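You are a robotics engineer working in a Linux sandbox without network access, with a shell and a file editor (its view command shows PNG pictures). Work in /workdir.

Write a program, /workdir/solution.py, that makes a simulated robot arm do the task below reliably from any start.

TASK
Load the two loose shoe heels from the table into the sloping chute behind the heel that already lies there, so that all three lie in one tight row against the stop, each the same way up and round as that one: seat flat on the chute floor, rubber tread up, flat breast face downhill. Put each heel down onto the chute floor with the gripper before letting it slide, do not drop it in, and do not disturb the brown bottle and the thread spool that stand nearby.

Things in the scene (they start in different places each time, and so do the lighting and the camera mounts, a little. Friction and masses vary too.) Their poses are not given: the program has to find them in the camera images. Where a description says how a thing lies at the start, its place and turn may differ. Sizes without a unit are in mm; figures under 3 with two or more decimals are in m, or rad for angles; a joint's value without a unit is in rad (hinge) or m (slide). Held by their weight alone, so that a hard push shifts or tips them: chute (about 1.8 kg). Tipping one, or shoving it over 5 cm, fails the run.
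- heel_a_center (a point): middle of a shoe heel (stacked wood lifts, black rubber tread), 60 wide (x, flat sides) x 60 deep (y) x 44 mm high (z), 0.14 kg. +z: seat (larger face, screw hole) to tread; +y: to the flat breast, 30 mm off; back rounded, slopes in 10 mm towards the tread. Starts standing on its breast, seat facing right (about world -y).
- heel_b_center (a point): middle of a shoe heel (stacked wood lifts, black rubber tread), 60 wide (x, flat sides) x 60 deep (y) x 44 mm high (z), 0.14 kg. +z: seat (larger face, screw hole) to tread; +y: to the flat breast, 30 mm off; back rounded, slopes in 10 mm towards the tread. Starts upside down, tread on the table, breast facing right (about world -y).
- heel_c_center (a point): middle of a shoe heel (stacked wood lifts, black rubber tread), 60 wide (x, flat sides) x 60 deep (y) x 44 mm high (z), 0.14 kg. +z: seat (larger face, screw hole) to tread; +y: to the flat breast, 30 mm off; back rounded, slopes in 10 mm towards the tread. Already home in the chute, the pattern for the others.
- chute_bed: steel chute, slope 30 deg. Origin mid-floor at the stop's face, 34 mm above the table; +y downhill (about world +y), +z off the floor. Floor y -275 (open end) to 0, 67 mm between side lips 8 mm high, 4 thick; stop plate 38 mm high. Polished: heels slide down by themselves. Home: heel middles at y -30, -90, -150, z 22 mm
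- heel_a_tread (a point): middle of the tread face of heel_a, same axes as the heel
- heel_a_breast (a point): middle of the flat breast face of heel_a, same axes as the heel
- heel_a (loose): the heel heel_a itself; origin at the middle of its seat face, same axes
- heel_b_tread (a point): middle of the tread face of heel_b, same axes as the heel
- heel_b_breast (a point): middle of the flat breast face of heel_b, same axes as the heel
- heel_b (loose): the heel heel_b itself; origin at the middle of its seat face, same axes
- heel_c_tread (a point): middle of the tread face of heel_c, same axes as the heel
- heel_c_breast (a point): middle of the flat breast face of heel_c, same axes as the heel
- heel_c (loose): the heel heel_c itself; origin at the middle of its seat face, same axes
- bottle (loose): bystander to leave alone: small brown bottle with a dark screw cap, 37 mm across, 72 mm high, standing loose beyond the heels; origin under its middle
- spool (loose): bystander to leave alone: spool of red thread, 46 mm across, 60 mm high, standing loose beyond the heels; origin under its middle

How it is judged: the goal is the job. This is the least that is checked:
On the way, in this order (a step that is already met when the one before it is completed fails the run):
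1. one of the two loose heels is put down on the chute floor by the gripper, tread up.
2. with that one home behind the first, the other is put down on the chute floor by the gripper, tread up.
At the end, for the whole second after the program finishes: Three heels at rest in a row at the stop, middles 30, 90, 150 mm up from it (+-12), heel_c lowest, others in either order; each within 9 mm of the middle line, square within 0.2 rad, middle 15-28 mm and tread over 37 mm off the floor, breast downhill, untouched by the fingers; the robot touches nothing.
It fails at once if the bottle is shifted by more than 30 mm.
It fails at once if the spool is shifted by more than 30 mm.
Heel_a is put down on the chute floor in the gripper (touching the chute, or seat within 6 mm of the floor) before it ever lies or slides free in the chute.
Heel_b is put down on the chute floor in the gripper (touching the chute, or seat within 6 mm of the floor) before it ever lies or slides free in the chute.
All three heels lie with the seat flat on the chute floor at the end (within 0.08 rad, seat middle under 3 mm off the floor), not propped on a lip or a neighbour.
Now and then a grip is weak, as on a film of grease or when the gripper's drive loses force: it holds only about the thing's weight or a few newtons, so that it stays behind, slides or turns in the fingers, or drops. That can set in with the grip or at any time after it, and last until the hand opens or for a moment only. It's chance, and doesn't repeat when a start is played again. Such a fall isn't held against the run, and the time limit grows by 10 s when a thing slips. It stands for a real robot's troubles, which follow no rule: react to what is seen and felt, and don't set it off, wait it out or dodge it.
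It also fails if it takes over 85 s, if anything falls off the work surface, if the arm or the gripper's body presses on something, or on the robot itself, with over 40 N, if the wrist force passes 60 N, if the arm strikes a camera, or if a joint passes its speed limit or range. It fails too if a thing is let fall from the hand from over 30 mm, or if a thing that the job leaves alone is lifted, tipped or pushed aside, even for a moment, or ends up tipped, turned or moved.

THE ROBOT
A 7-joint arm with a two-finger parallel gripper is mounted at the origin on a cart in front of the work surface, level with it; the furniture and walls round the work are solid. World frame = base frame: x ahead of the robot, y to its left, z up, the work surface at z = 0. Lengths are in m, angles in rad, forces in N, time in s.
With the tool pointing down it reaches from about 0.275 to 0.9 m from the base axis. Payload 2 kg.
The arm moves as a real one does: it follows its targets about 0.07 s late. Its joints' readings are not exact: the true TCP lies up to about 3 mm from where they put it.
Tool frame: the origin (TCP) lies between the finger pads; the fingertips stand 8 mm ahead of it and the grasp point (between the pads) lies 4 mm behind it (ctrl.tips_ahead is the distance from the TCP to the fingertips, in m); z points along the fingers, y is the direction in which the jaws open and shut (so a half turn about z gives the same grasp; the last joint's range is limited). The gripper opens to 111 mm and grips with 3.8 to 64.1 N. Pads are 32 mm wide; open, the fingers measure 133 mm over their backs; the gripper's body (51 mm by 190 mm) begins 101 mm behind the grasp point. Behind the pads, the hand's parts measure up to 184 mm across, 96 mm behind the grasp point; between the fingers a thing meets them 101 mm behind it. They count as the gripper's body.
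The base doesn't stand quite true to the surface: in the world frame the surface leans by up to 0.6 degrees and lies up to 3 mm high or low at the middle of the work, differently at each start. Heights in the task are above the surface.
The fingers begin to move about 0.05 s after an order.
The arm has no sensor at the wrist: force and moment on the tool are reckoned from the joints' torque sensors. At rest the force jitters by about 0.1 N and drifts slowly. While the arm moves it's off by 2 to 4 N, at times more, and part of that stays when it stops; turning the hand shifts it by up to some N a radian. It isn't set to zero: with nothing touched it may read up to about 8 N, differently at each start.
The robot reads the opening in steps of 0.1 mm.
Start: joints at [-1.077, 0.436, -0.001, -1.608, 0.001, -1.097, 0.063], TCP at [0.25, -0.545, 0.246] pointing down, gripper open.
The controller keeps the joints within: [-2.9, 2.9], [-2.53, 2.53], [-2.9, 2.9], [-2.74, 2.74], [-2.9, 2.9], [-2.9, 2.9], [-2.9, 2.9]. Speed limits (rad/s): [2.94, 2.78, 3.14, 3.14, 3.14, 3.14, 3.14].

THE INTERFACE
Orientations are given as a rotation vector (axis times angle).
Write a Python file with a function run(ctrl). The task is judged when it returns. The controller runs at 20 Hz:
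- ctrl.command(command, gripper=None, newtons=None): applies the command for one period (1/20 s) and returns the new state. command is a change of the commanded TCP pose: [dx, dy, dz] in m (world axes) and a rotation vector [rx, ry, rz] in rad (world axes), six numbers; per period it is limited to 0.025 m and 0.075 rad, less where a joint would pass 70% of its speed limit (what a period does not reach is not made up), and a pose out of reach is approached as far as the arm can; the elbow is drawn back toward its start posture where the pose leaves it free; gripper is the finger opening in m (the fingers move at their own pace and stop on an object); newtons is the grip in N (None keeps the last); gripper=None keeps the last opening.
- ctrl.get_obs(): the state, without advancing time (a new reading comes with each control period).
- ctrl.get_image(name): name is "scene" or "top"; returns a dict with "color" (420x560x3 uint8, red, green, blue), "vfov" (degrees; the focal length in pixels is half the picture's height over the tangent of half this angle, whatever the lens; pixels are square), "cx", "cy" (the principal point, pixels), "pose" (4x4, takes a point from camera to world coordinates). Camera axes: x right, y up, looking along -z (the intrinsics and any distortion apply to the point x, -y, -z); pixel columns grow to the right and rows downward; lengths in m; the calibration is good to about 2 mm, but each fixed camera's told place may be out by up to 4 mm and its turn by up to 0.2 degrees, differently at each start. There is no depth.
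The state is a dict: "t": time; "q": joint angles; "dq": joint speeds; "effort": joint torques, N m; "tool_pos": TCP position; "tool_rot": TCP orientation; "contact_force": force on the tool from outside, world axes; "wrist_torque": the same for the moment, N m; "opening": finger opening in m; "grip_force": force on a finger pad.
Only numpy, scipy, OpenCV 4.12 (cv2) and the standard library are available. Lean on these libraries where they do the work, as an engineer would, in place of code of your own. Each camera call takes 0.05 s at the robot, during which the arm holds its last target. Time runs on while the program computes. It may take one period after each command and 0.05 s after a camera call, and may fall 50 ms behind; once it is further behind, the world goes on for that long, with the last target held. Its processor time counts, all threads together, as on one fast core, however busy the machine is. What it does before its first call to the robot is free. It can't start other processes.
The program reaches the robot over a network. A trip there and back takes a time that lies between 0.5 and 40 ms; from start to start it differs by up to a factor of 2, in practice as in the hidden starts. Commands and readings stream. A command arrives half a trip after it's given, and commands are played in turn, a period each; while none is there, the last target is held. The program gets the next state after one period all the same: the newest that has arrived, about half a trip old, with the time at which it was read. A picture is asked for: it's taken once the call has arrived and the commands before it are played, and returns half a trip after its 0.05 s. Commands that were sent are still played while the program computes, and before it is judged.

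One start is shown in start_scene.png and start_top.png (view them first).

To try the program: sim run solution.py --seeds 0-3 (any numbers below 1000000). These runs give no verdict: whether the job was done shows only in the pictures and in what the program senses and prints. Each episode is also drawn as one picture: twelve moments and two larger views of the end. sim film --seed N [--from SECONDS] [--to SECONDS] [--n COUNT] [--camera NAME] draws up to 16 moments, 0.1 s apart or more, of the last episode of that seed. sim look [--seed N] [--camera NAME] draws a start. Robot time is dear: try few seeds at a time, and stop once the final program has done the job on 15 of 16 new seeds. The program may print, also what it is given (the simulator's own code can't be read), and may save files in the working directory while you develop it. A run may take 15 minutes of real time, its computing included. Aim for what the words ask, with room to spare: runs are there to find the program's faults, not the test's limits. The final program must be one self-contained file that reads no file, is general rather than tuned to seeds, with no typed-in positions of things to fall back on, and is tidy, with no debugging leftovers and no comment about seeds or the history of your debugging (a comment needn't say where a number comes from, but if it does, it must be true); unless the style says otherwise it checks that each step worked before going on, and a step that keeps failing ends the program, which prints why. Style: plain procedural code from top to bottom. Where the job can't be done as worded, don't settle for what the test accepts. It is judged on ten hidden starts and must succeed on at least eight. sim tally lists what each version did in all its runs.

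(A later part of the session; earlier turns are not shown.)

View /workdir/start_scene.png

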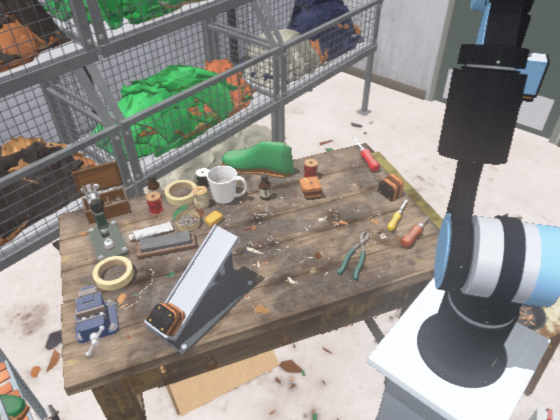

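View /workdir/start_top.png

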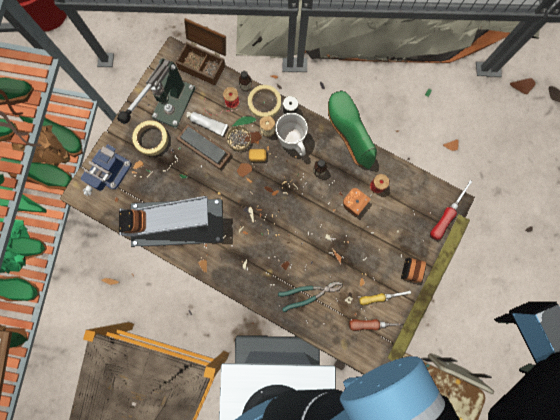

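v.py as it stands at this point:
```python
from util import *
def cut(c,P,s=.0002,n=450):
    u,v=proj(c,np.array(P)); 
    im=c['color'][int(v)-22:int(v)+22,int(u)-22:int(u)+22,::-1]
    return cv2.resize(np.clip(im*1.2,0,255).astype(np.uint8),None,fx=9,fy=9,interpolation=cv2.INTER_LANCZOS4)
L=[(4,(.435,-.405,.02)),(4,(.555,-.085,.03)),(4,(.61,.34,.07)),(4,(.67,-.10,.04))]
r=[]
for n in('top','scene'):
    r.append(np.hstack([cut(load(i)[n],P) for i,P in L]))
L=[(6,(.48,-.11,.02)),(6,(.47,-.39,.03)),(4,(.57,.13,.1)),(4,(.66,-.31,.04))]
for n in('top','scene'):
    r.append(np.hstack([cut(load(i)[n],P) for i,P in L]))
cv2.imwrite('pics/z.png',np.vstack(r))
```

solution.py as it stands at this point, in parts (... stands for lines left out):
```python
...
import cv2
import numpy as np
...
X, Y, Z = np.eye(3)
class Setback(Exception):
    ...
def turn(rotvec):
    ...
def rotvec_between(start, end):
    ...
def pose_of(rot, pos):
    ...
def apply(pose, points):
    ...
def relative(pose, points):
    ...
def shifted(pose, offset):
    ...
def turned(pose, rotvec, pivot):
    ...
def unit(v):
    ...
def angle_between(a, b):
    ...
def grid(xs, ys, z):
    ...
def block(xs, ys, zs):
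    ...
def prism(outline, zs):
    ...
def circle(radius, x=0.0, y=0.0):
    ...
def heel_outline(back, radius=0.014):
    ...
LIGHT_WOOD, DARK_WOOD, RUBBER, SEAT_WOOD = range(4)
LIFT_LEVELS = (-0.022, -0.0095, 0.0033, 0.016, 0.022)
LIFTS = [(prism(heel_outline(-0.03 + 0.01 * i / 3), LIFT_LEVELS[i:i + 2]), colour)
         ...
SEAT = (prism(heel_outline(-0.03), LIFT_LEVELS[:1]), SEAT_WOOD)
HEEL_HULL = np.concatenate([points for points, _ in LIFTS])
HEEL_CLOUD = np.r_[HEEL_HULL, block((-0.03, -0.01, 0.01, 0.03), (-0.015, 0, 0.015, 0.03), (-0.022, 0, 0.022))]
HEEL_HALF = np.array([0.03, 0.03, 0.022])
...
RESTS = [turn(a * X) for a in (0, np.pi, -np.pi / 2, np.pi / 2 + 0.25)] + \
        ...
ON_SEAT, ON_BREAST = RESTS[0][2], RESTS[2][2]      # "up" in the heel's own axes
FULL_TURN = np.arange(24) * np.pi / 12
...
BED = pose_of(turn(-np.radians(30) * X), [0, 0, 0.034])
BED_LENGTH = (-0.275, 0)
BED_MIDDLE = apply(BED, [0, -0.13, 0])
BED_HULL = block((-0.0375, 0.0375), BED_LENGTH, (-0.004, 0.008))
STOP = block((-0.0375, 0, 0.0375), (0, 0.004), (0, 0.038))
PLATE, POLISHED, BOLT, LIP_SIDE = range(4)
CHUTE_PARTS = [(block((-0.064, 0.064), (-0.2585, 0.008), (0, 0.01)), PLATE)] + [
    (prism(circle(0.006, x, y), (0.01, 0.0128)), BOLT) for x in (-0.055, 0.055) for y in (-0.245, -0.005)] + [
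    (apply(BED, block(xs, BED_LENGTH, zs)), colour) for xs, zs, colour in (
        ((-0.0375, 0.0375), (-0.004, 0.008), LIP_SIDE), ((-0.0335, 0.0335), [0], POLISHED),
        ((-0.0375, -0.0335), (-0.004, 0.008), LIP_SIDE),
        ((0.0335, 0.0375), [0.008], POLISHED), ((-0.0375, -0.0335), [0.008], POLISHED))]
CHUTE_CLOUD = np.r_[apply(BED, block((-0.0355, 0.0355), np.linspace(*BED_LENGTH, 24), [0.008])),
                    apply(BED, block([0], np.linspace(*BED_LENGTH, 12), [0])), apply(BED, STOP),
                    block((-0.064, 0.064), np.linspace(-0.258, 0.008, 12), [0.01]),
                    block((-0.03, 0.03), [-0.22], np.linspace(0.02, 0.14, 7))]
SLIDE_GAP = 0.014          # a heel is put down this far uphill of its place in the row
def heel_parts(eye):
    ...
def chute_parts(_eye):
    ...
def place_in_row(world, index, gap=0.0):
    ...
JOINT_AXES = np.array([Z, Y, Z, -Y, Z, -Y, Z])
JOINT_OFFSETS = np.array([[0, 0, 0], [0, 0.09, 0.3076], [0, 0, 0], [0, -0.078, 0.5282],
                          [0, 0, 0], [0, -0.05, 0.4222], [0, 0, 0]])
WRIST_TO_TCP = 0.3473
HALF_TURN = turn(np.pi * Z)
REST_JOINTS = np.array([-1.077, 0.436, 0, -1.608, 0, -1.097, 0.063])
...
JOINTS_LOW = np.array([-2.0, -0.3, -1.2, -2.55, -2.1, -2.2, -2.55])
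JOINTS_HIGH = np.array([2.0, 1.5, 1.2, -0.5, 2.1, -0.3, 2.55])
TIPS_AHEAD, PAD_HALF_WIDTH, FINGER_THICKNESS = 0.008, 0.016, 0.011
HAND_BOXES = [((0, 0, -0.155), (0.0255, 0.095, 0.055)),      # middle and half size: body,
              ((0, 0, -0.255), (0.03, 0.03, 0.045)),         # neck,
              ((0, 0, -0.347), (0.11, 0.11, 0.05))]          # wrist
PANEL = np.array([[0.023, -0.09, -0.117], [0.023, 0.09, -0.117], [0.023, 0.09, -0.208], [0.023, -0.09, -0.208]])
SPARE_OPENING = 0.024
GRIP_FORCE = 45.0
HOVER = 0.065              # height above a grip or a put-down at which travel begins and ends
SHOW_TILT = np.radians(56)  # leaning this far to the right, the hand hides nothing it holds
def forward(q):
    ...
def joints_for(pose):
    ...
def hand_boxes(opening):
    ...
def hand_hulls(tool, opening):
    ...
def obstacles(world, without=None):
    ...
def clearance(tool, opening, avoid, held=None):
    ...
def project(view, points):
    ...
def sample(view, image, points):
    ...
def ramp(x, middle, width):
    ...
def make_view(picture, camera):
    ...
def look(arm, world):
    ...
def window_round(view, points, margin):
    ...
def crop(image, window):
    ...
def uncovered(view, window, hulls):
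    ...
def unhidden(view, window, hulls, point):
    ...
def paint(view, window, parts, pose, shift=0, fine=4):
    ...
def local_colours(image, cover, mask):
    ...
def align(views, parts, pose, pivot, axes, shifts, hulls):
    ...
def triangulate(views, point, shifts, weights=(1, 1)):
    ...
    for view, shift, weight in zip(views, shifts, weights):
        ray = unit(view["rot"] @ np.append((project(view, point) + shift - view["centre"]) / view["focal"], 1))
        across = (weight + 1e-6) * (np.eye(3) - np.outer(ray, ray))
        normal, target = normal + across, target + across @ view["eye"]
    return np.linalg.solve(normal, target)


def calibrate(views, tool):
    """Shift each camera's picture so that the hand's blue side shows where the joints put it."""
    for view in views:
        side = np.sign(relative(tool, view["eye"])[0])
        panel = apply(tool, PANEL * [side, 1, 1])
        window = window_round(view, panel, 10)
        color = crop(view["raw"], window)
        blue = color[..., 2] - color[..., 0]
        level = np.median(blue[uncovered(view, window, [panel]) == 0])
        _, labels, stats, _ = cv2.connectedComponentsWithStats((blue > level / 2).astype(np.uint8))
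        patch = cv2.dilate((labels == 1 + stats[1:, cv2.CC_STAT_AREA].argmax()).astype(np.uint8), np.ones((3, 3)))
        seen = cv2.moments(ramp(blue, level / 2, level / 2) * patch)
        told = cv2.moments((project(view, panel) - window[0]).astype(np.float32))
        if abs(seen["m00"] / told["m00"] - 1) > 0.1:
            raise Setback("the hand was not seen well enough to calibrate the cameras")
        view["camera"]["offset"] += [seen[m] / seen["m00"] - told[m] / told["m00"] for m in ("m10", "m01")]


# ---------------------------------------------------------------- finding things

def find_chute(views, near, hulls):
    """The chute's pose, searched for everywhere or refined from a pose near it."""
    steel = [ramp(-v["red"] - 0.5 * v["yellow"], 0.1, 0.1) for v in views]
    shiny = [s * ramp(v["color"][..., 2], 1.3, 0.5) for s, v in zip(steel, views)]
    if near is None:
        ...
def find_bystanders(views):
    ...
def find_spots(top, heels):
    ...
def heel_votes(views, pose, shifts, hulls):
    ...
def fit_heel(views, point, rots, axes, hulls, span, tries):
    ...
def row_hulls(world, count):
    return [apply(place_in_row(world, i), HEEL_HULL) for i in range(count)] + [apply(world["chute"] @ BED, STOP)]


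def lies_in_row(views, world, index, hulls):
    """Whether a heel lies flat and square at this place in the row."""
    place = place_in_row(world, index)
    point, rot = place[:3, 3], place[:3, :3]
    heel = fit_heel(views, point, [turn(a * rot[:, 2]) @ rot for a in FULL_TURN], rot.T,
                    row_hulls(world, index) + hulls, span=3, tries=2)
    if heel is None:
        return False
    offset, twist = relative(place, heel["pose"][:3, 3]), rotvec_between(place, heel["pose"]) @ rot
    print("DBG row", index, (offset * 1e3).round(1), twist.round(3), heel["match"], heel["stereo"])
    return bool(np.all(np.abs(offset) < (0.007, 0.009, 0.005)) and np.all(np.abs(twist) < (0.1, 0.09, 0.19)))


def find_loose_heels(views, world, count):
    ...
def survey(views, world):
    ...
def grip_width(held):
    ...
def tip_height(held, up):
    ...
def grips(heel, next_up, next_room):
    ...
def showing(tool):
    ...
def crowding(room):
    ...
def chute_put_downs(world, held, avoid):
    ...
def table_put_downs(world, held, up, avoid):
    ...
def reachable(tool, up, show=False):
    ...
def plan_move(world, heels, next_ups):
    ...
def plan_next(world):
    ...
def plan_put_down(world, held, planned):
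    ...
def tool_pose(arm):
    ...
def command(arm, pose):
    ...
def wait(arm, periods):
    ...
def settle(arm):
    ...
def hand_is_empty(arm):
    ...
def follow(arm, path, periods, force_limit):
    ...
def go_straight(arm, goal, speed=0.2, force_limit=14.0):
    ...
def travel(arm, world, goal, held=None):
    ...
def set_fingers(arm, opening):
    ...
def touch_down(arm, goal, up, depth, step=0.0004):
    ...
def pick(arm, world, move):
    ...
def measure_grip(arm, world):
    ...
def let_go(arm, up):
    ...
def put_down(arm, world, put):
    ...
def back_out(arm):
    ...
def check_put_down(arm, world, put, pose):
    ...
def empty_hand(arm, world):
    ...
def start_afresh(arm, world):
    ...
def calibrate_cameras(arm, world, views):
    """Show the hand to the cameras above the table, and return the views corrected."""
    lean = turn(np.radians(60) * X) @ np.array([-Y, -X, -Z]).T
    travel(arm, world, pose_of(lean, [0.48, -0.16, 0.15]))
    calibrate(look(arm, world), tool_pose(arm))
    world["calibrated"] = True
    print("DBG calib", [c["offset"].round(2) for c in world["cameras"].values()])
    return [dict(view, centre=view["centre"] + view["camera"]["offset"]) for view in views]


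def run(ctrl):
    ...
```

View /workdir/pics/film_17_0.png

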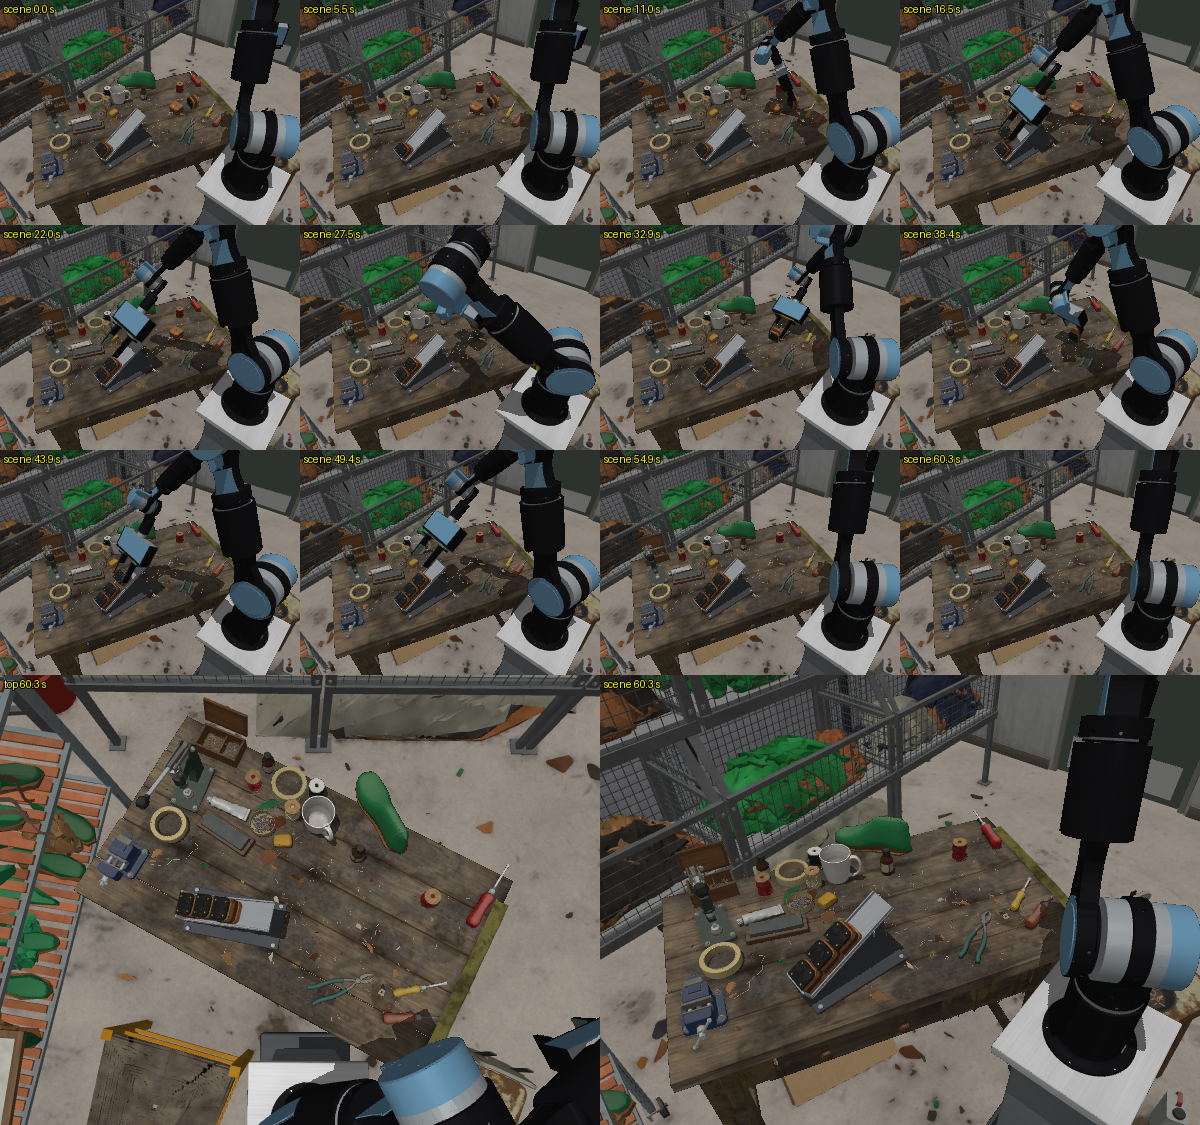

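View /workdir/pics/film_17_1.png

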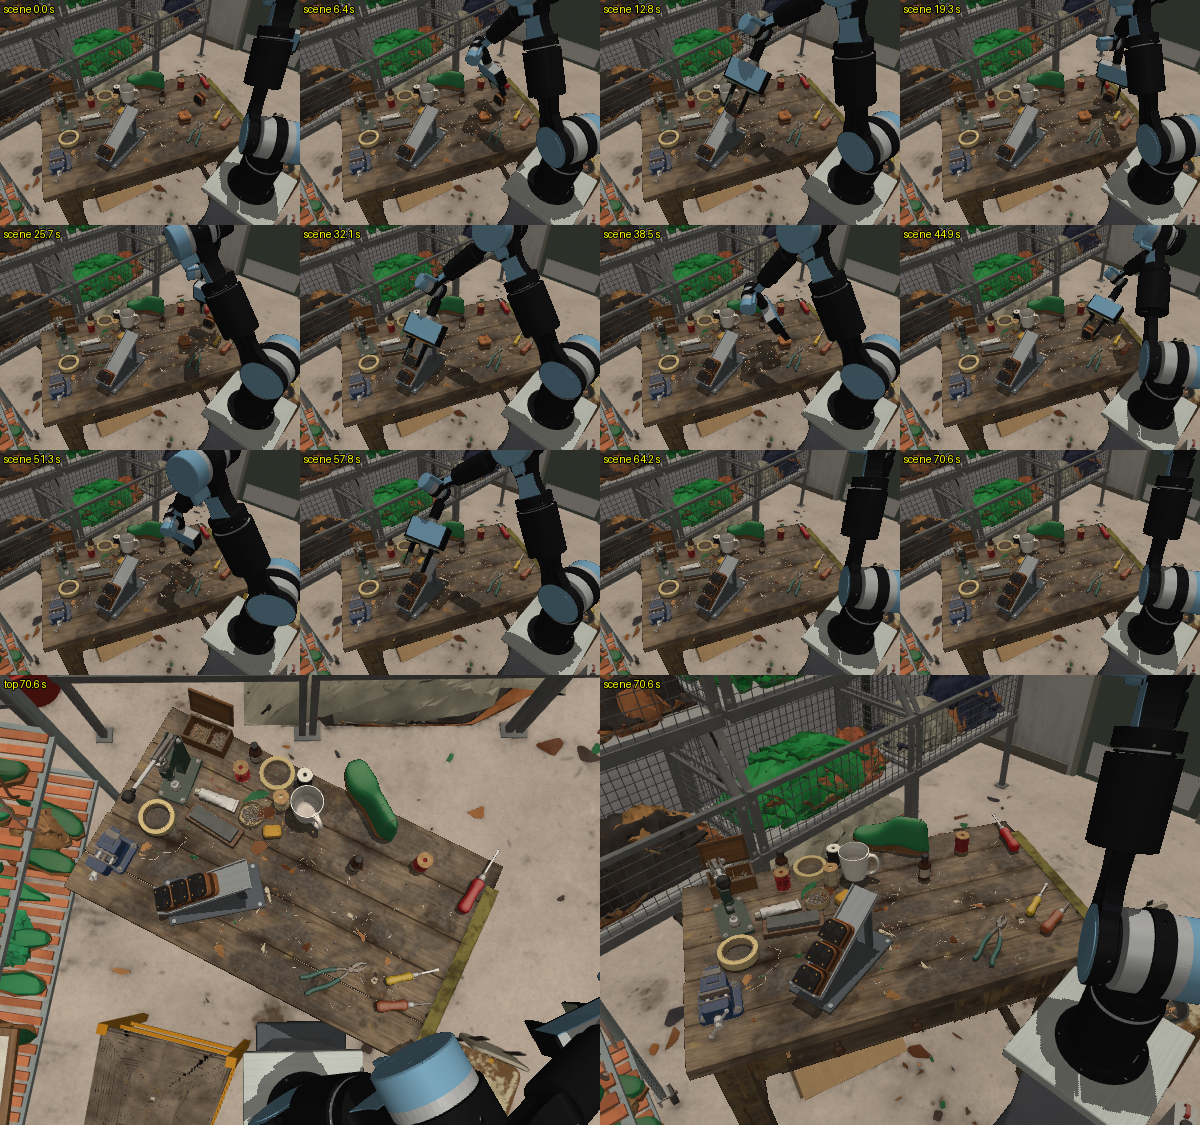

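```bash
cd /workdir; cat > hook.txt <<'E'


import pickle, copy, sys
_REC = []
def look(arm, world):
    pics = [arm["ctrl"].get_image(name) for name in world["cameras"]]
    _REC.append((sys._getframe(1).f_code.co_name, pics, copy.deepcopy({k: v for k, v in arm.items() if k != "ctrl"}), copy.deepcopy(world)))
    return [make_view(p, c) for p, c in zip(pics, world["cameras"].values())]
_run = run
def run(ctrl):
    try:
        _run(ctrl)
    finally:
        name = "rec/r%d.pkl" % int(abs(_REC[0][1][1]["pose"][0, 3]) * 1e6 + abs(_REC[0][1][0]["pose"][0, 3]) * 1e6)
        pickle.dump(_REC, open(name, "wb"))
        print("REC", name)
E
mkdir -p rec; cat > cal.py <<'E'
from_solution=None
E
cat solution.py hook.txt > dev.py; cat >> dev.py <<'E'
def _run(ctrl):
    arm = {"ctrl": ctrl, "obs": ctrl.get_obs(), "opening": 0.09, "held": None, "way_out": None}
    arm["target"] = tool_pose(arm)
    world = {"cameras": {name: {"offset": np.zeros(2)} for name in ("top", "scene")},"calibrated": False, "in_row": 1, "loose": []}
    look(arm,world)
    for t,p in ((60,[0.48, -0.16, 0.15]),(75,[0.48, -0.12, 0.16])):
        lean = turn(np.radians(t) * X) @ np.array([-Y, -X, -Z]).T
        travel(arm, world, pose_of(lean, p)); look(arm,world)
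E
sim run dev.py --seeds 0-5 | grep REC
cat > v.py <<'E'
import glob,pickle
from solution import *
out=[]
for f in sorted(glob.glob('rec/*.pkl')):
    R=pickle.load(open(f,'rb'));row=[]
    for n,pics,arm,w in R[1:]:
        for p,c in zip(pics,w['cameras'].values()):
            v=make_view(p,c);T=tool_pose(arm);P=apply(T,PANEL*[np.sign(relative(T,v['eye'])[0]),1,1]);u=project(v,P);c0=u.mean(0).round().astype(int)-60
            im=cv2.resize(crop(p['color'],(c0,(120,120)))[...,::-1],None,fx=3,fy=3)
            for q in u: cv2.circle(im,tuple(((q-c0+.5)*3-.5).round().astype(int)),2,(0,0,255),-1)
            row.append(im)
    out.append(np.hstack(row))
cv2.imwrite('pics/z.png',np.vstack(out))
E
python3 v.py
```

View /workdir/pics/z.png

```text
    REC rec/r424015.pkl
    REC rec/r414079.pkl
    REC rec/r414028.pkl
    REC rec/r417352.pkl
    REC rec/r418525.pkl
    REC rec/r395900.pkl
```

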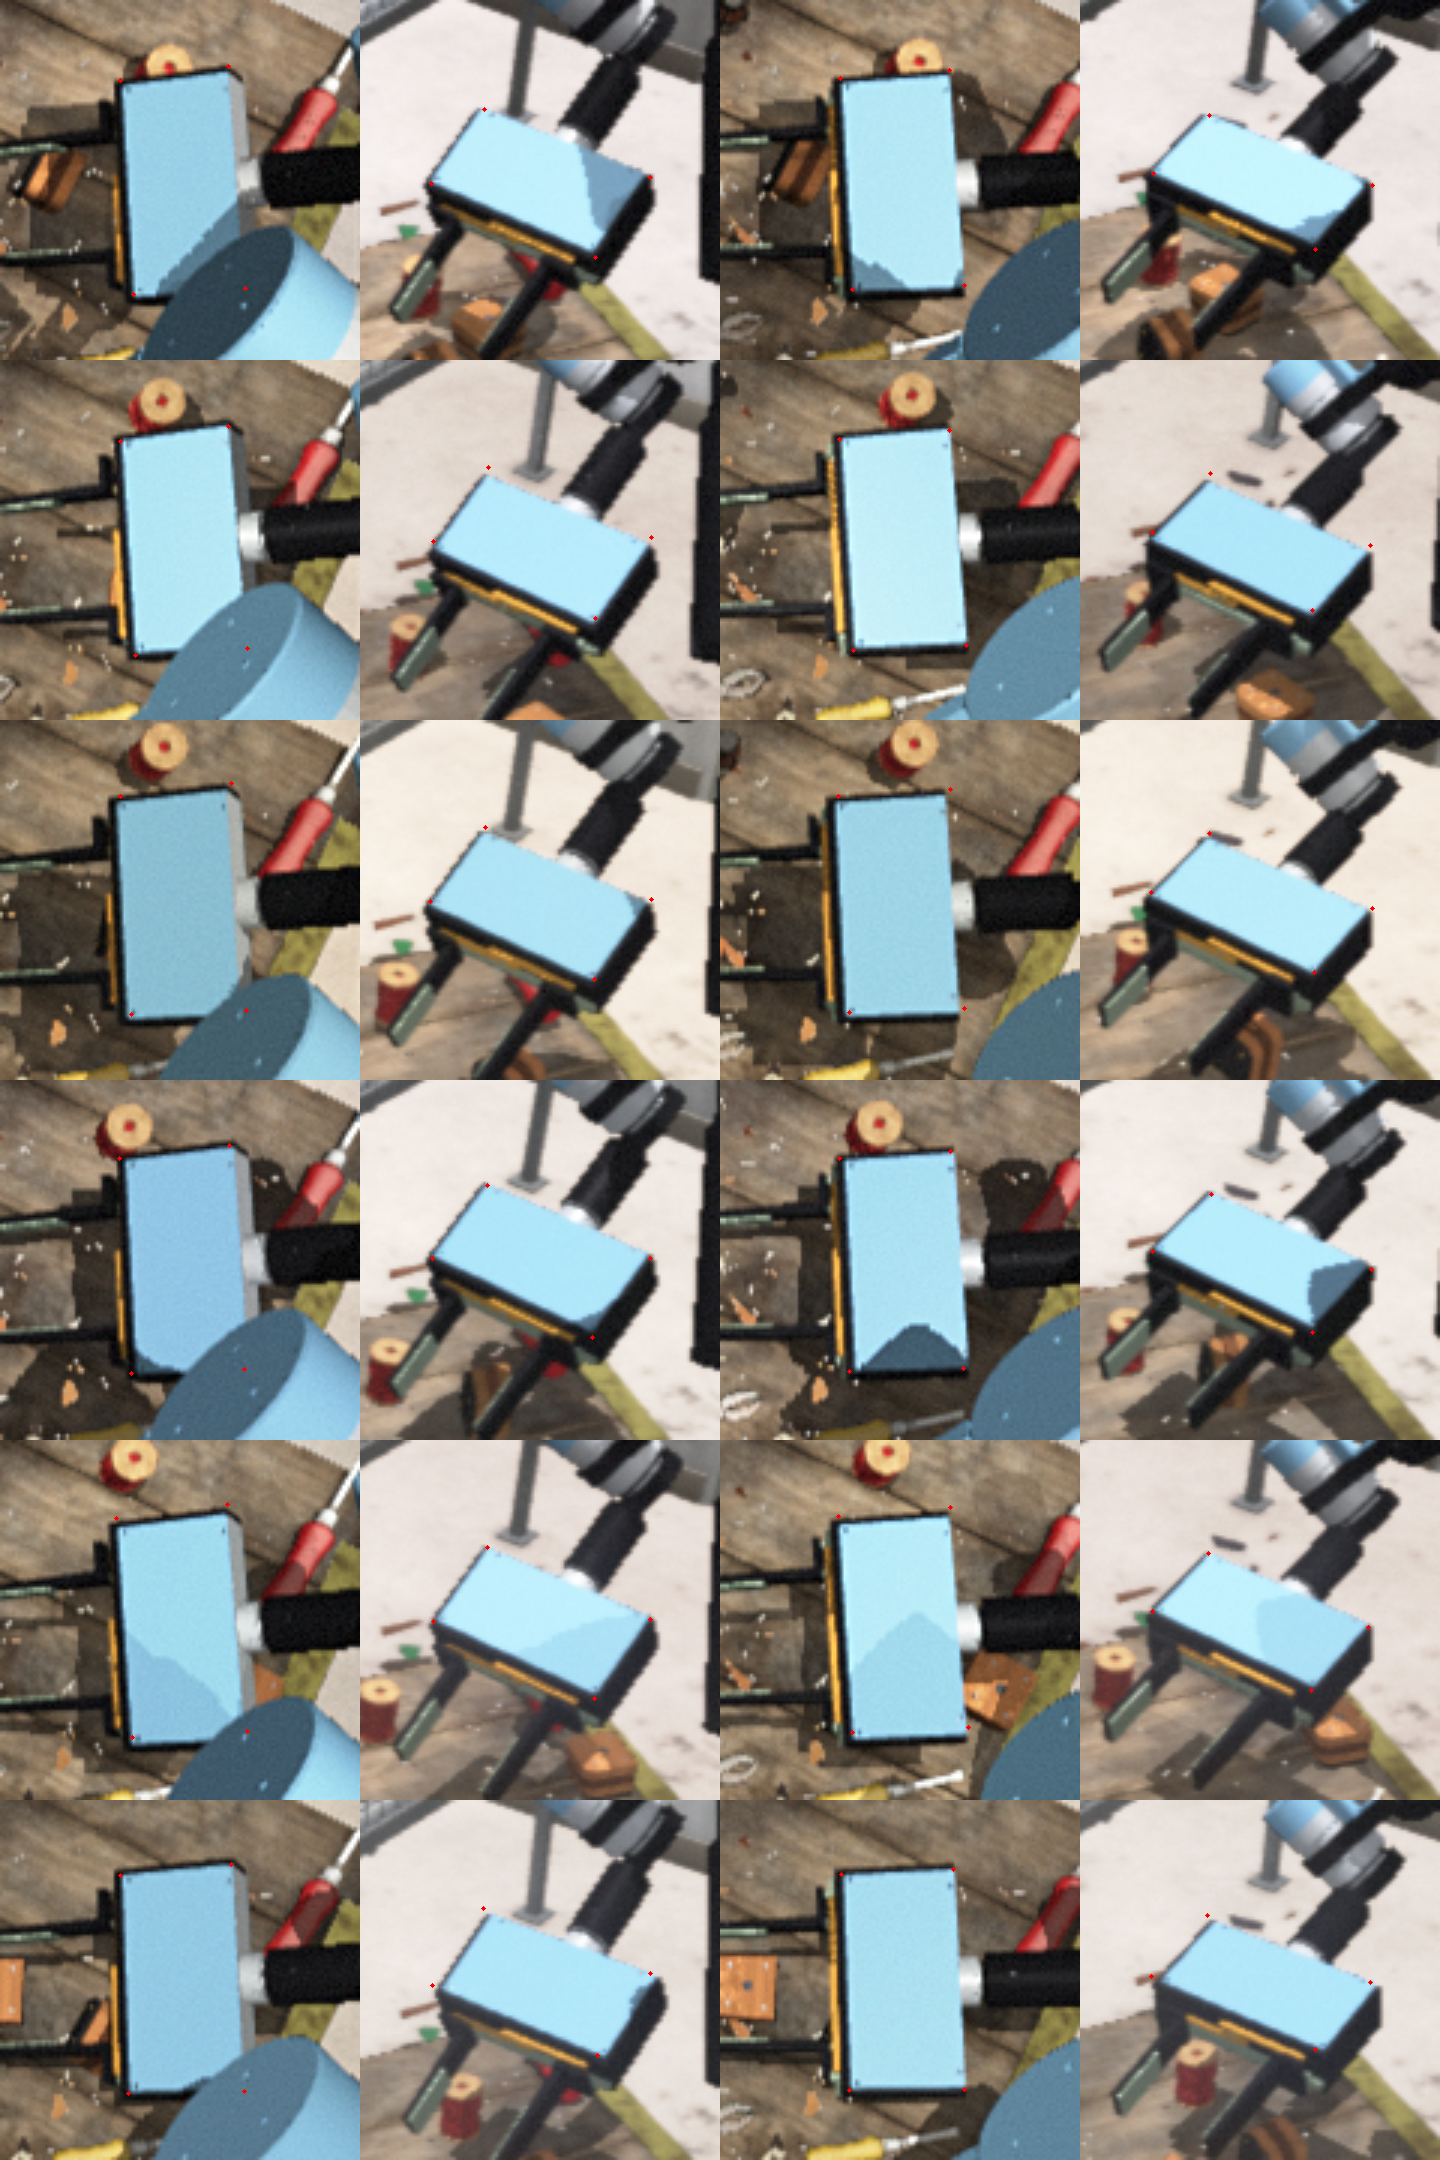

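```bash
cd /workdir; cp solution.py old.py; python3 - <<'E'
s=open('solution.py').read()
a=s.index('def calibrate(views');b=s.index('# ---------------------------------------------------------------- finding')
s=s[:a]+'''def calibrate(views, tool):
    """Shift each camera's picture so that the hand's blue side shows where the joints put it."""
    panel = PANEL * [np.sign(tool[2, 0]), 1, 1]
    parts, span, shifts = lambda _eye: [(panel, 0)], 7, []
    for view in views:
        corner, size = window_round(view, apply(tool, panel), 2)
        color = crop(view["color"], (corner - span, size + 2 * span))
        votes = 2 * ramp(color[..., 2] - 1.45 * color[..., 0], 0.15, 0.1) - 1
        cover = paint(view, (corner, size), parts, tool)[..., 0]
        _, score, _, where = cv2.minMaxLoc(cv2.matchTemplate(votes, cover, cv2.TM_CCORR))
        print("DBG panel", score / cover.sum(), np.array(where) - span)
        if score < 0.7 * cover.sum():
            raise Setback("the hand was not seen well enough to calibrate the cameras")
        shifts.append(np.array(where) - span)
    _, shifts = align(views, parts, tool, apply(tool, panel.mean(0)), np.zeros((0, 3)), shifts, [])
    for view, shift in zip(views, shifts):
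        view["camera"]["offset"] += shift


'''+s[b:]
s=s.replace("np.radians(60) * X","np.radians(72) * X").replace("[0.48, -0.16, 0.15]","[0.54, -0.11, 0.17]")
s=s.replace('''    heel = fit_heel(views, point, [turn(a * rot[:, 2]) @ rot for a in FULL_TURN], rot.T,
                    row_hulls(world, index) + hulls, span=3, tries=2)''','''    others = [hull for i, hull in enumerate(row_hulls(world, world["in_row"])) if i != index]
    heel = fit_heel(views, point, [turn(a * rot[:, 2]) @ rot for a in FULL_TURN], rot.T, others + hulls, span=3, tries=2)''')
s=s.replace("if i != index]","if i != index + 1]").replace('''return [apply(place_in_row(world, i), HEEL_HULL) for i in range(count)] + [apply(world["chute"] @ BED, STOP)]''','''"""The stop and the first heels of the row."""
    return [apply(world["chute"] @ BED, STOP)] + [apply(place_in_row(world, i), HEEL_HULL) for i in range(count)]''')
open('solution.py','w').write(s)
E
cat > v.py <<'E'
import glob,pickle,old
from solution import *
for f in sorted(glob.glob('rec/*.pkl')):
    R=pickle.load(open(f,'rb'))
    n,pics,arm,w=R[2]
    for fn in (calibrate,old.calibrate):
        for c in w['cameras'].values(): c['offset']*=0
        vs=[make_view(p,c) for p,c in zip(pics,w['cameras'].values())]
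        try: fn(vs,tool_pose(arm))
        except Exception as e: print(e)
        print([c['offset'].round(2) for c in w['cameras'].values()])
E
python3 v.py
```

```text
DBG panel 0.9713139 [0 1]
DBG panel 0.9503007 [-1 -1]
[array([0.28, 0.7 ]), array([-1.2 , -1.49])]
[array([-0.05,  0.89]), array([-1.18, -1.1 ])]
DBG panel 0.98380286 [ 0 -1]
DBG panel 0.96513873 [-1  2]
[array([ 0.12, -0.72]), array([-0.53,  1.86])]
[array([-0.  , -0.59]), array([-0.47,  2.27])]
DBG panel 0.97497386 [-2  2]
DBG panel 0.96098095 [-1  1]
[array([-1.34,  1.29]), array([-0.85,  0.37])]
[array([-1.66,  1.76]), array([-0.69,  0.88])]
DBG panel 0.97344726 [1 0]
DBG panel 0.9551023 [ 0 -1]
[array([ 1.82, -0.05]), array([-0.46, -1.65])]
[array([ 1.41, -1.02]), array([-0.47, -1.32])]
DBG panel 0.9668227 [-1  3]
DBG panel 0.96195835 [0 0]
[array([0.01, 2.29]), array([ 0.27, -1.03])]
[array([-0.42,  2.68]), array([ 0.36, -0.52])]
DBG panel 0.9806921 [0 0]
DBG panel 0.96181875 [2 1]
[array([ 0.42, -0.63]), array([2.45, 0.68])]
[array([ 0.22, -0.29]), array([2.61, 1.18])]
```

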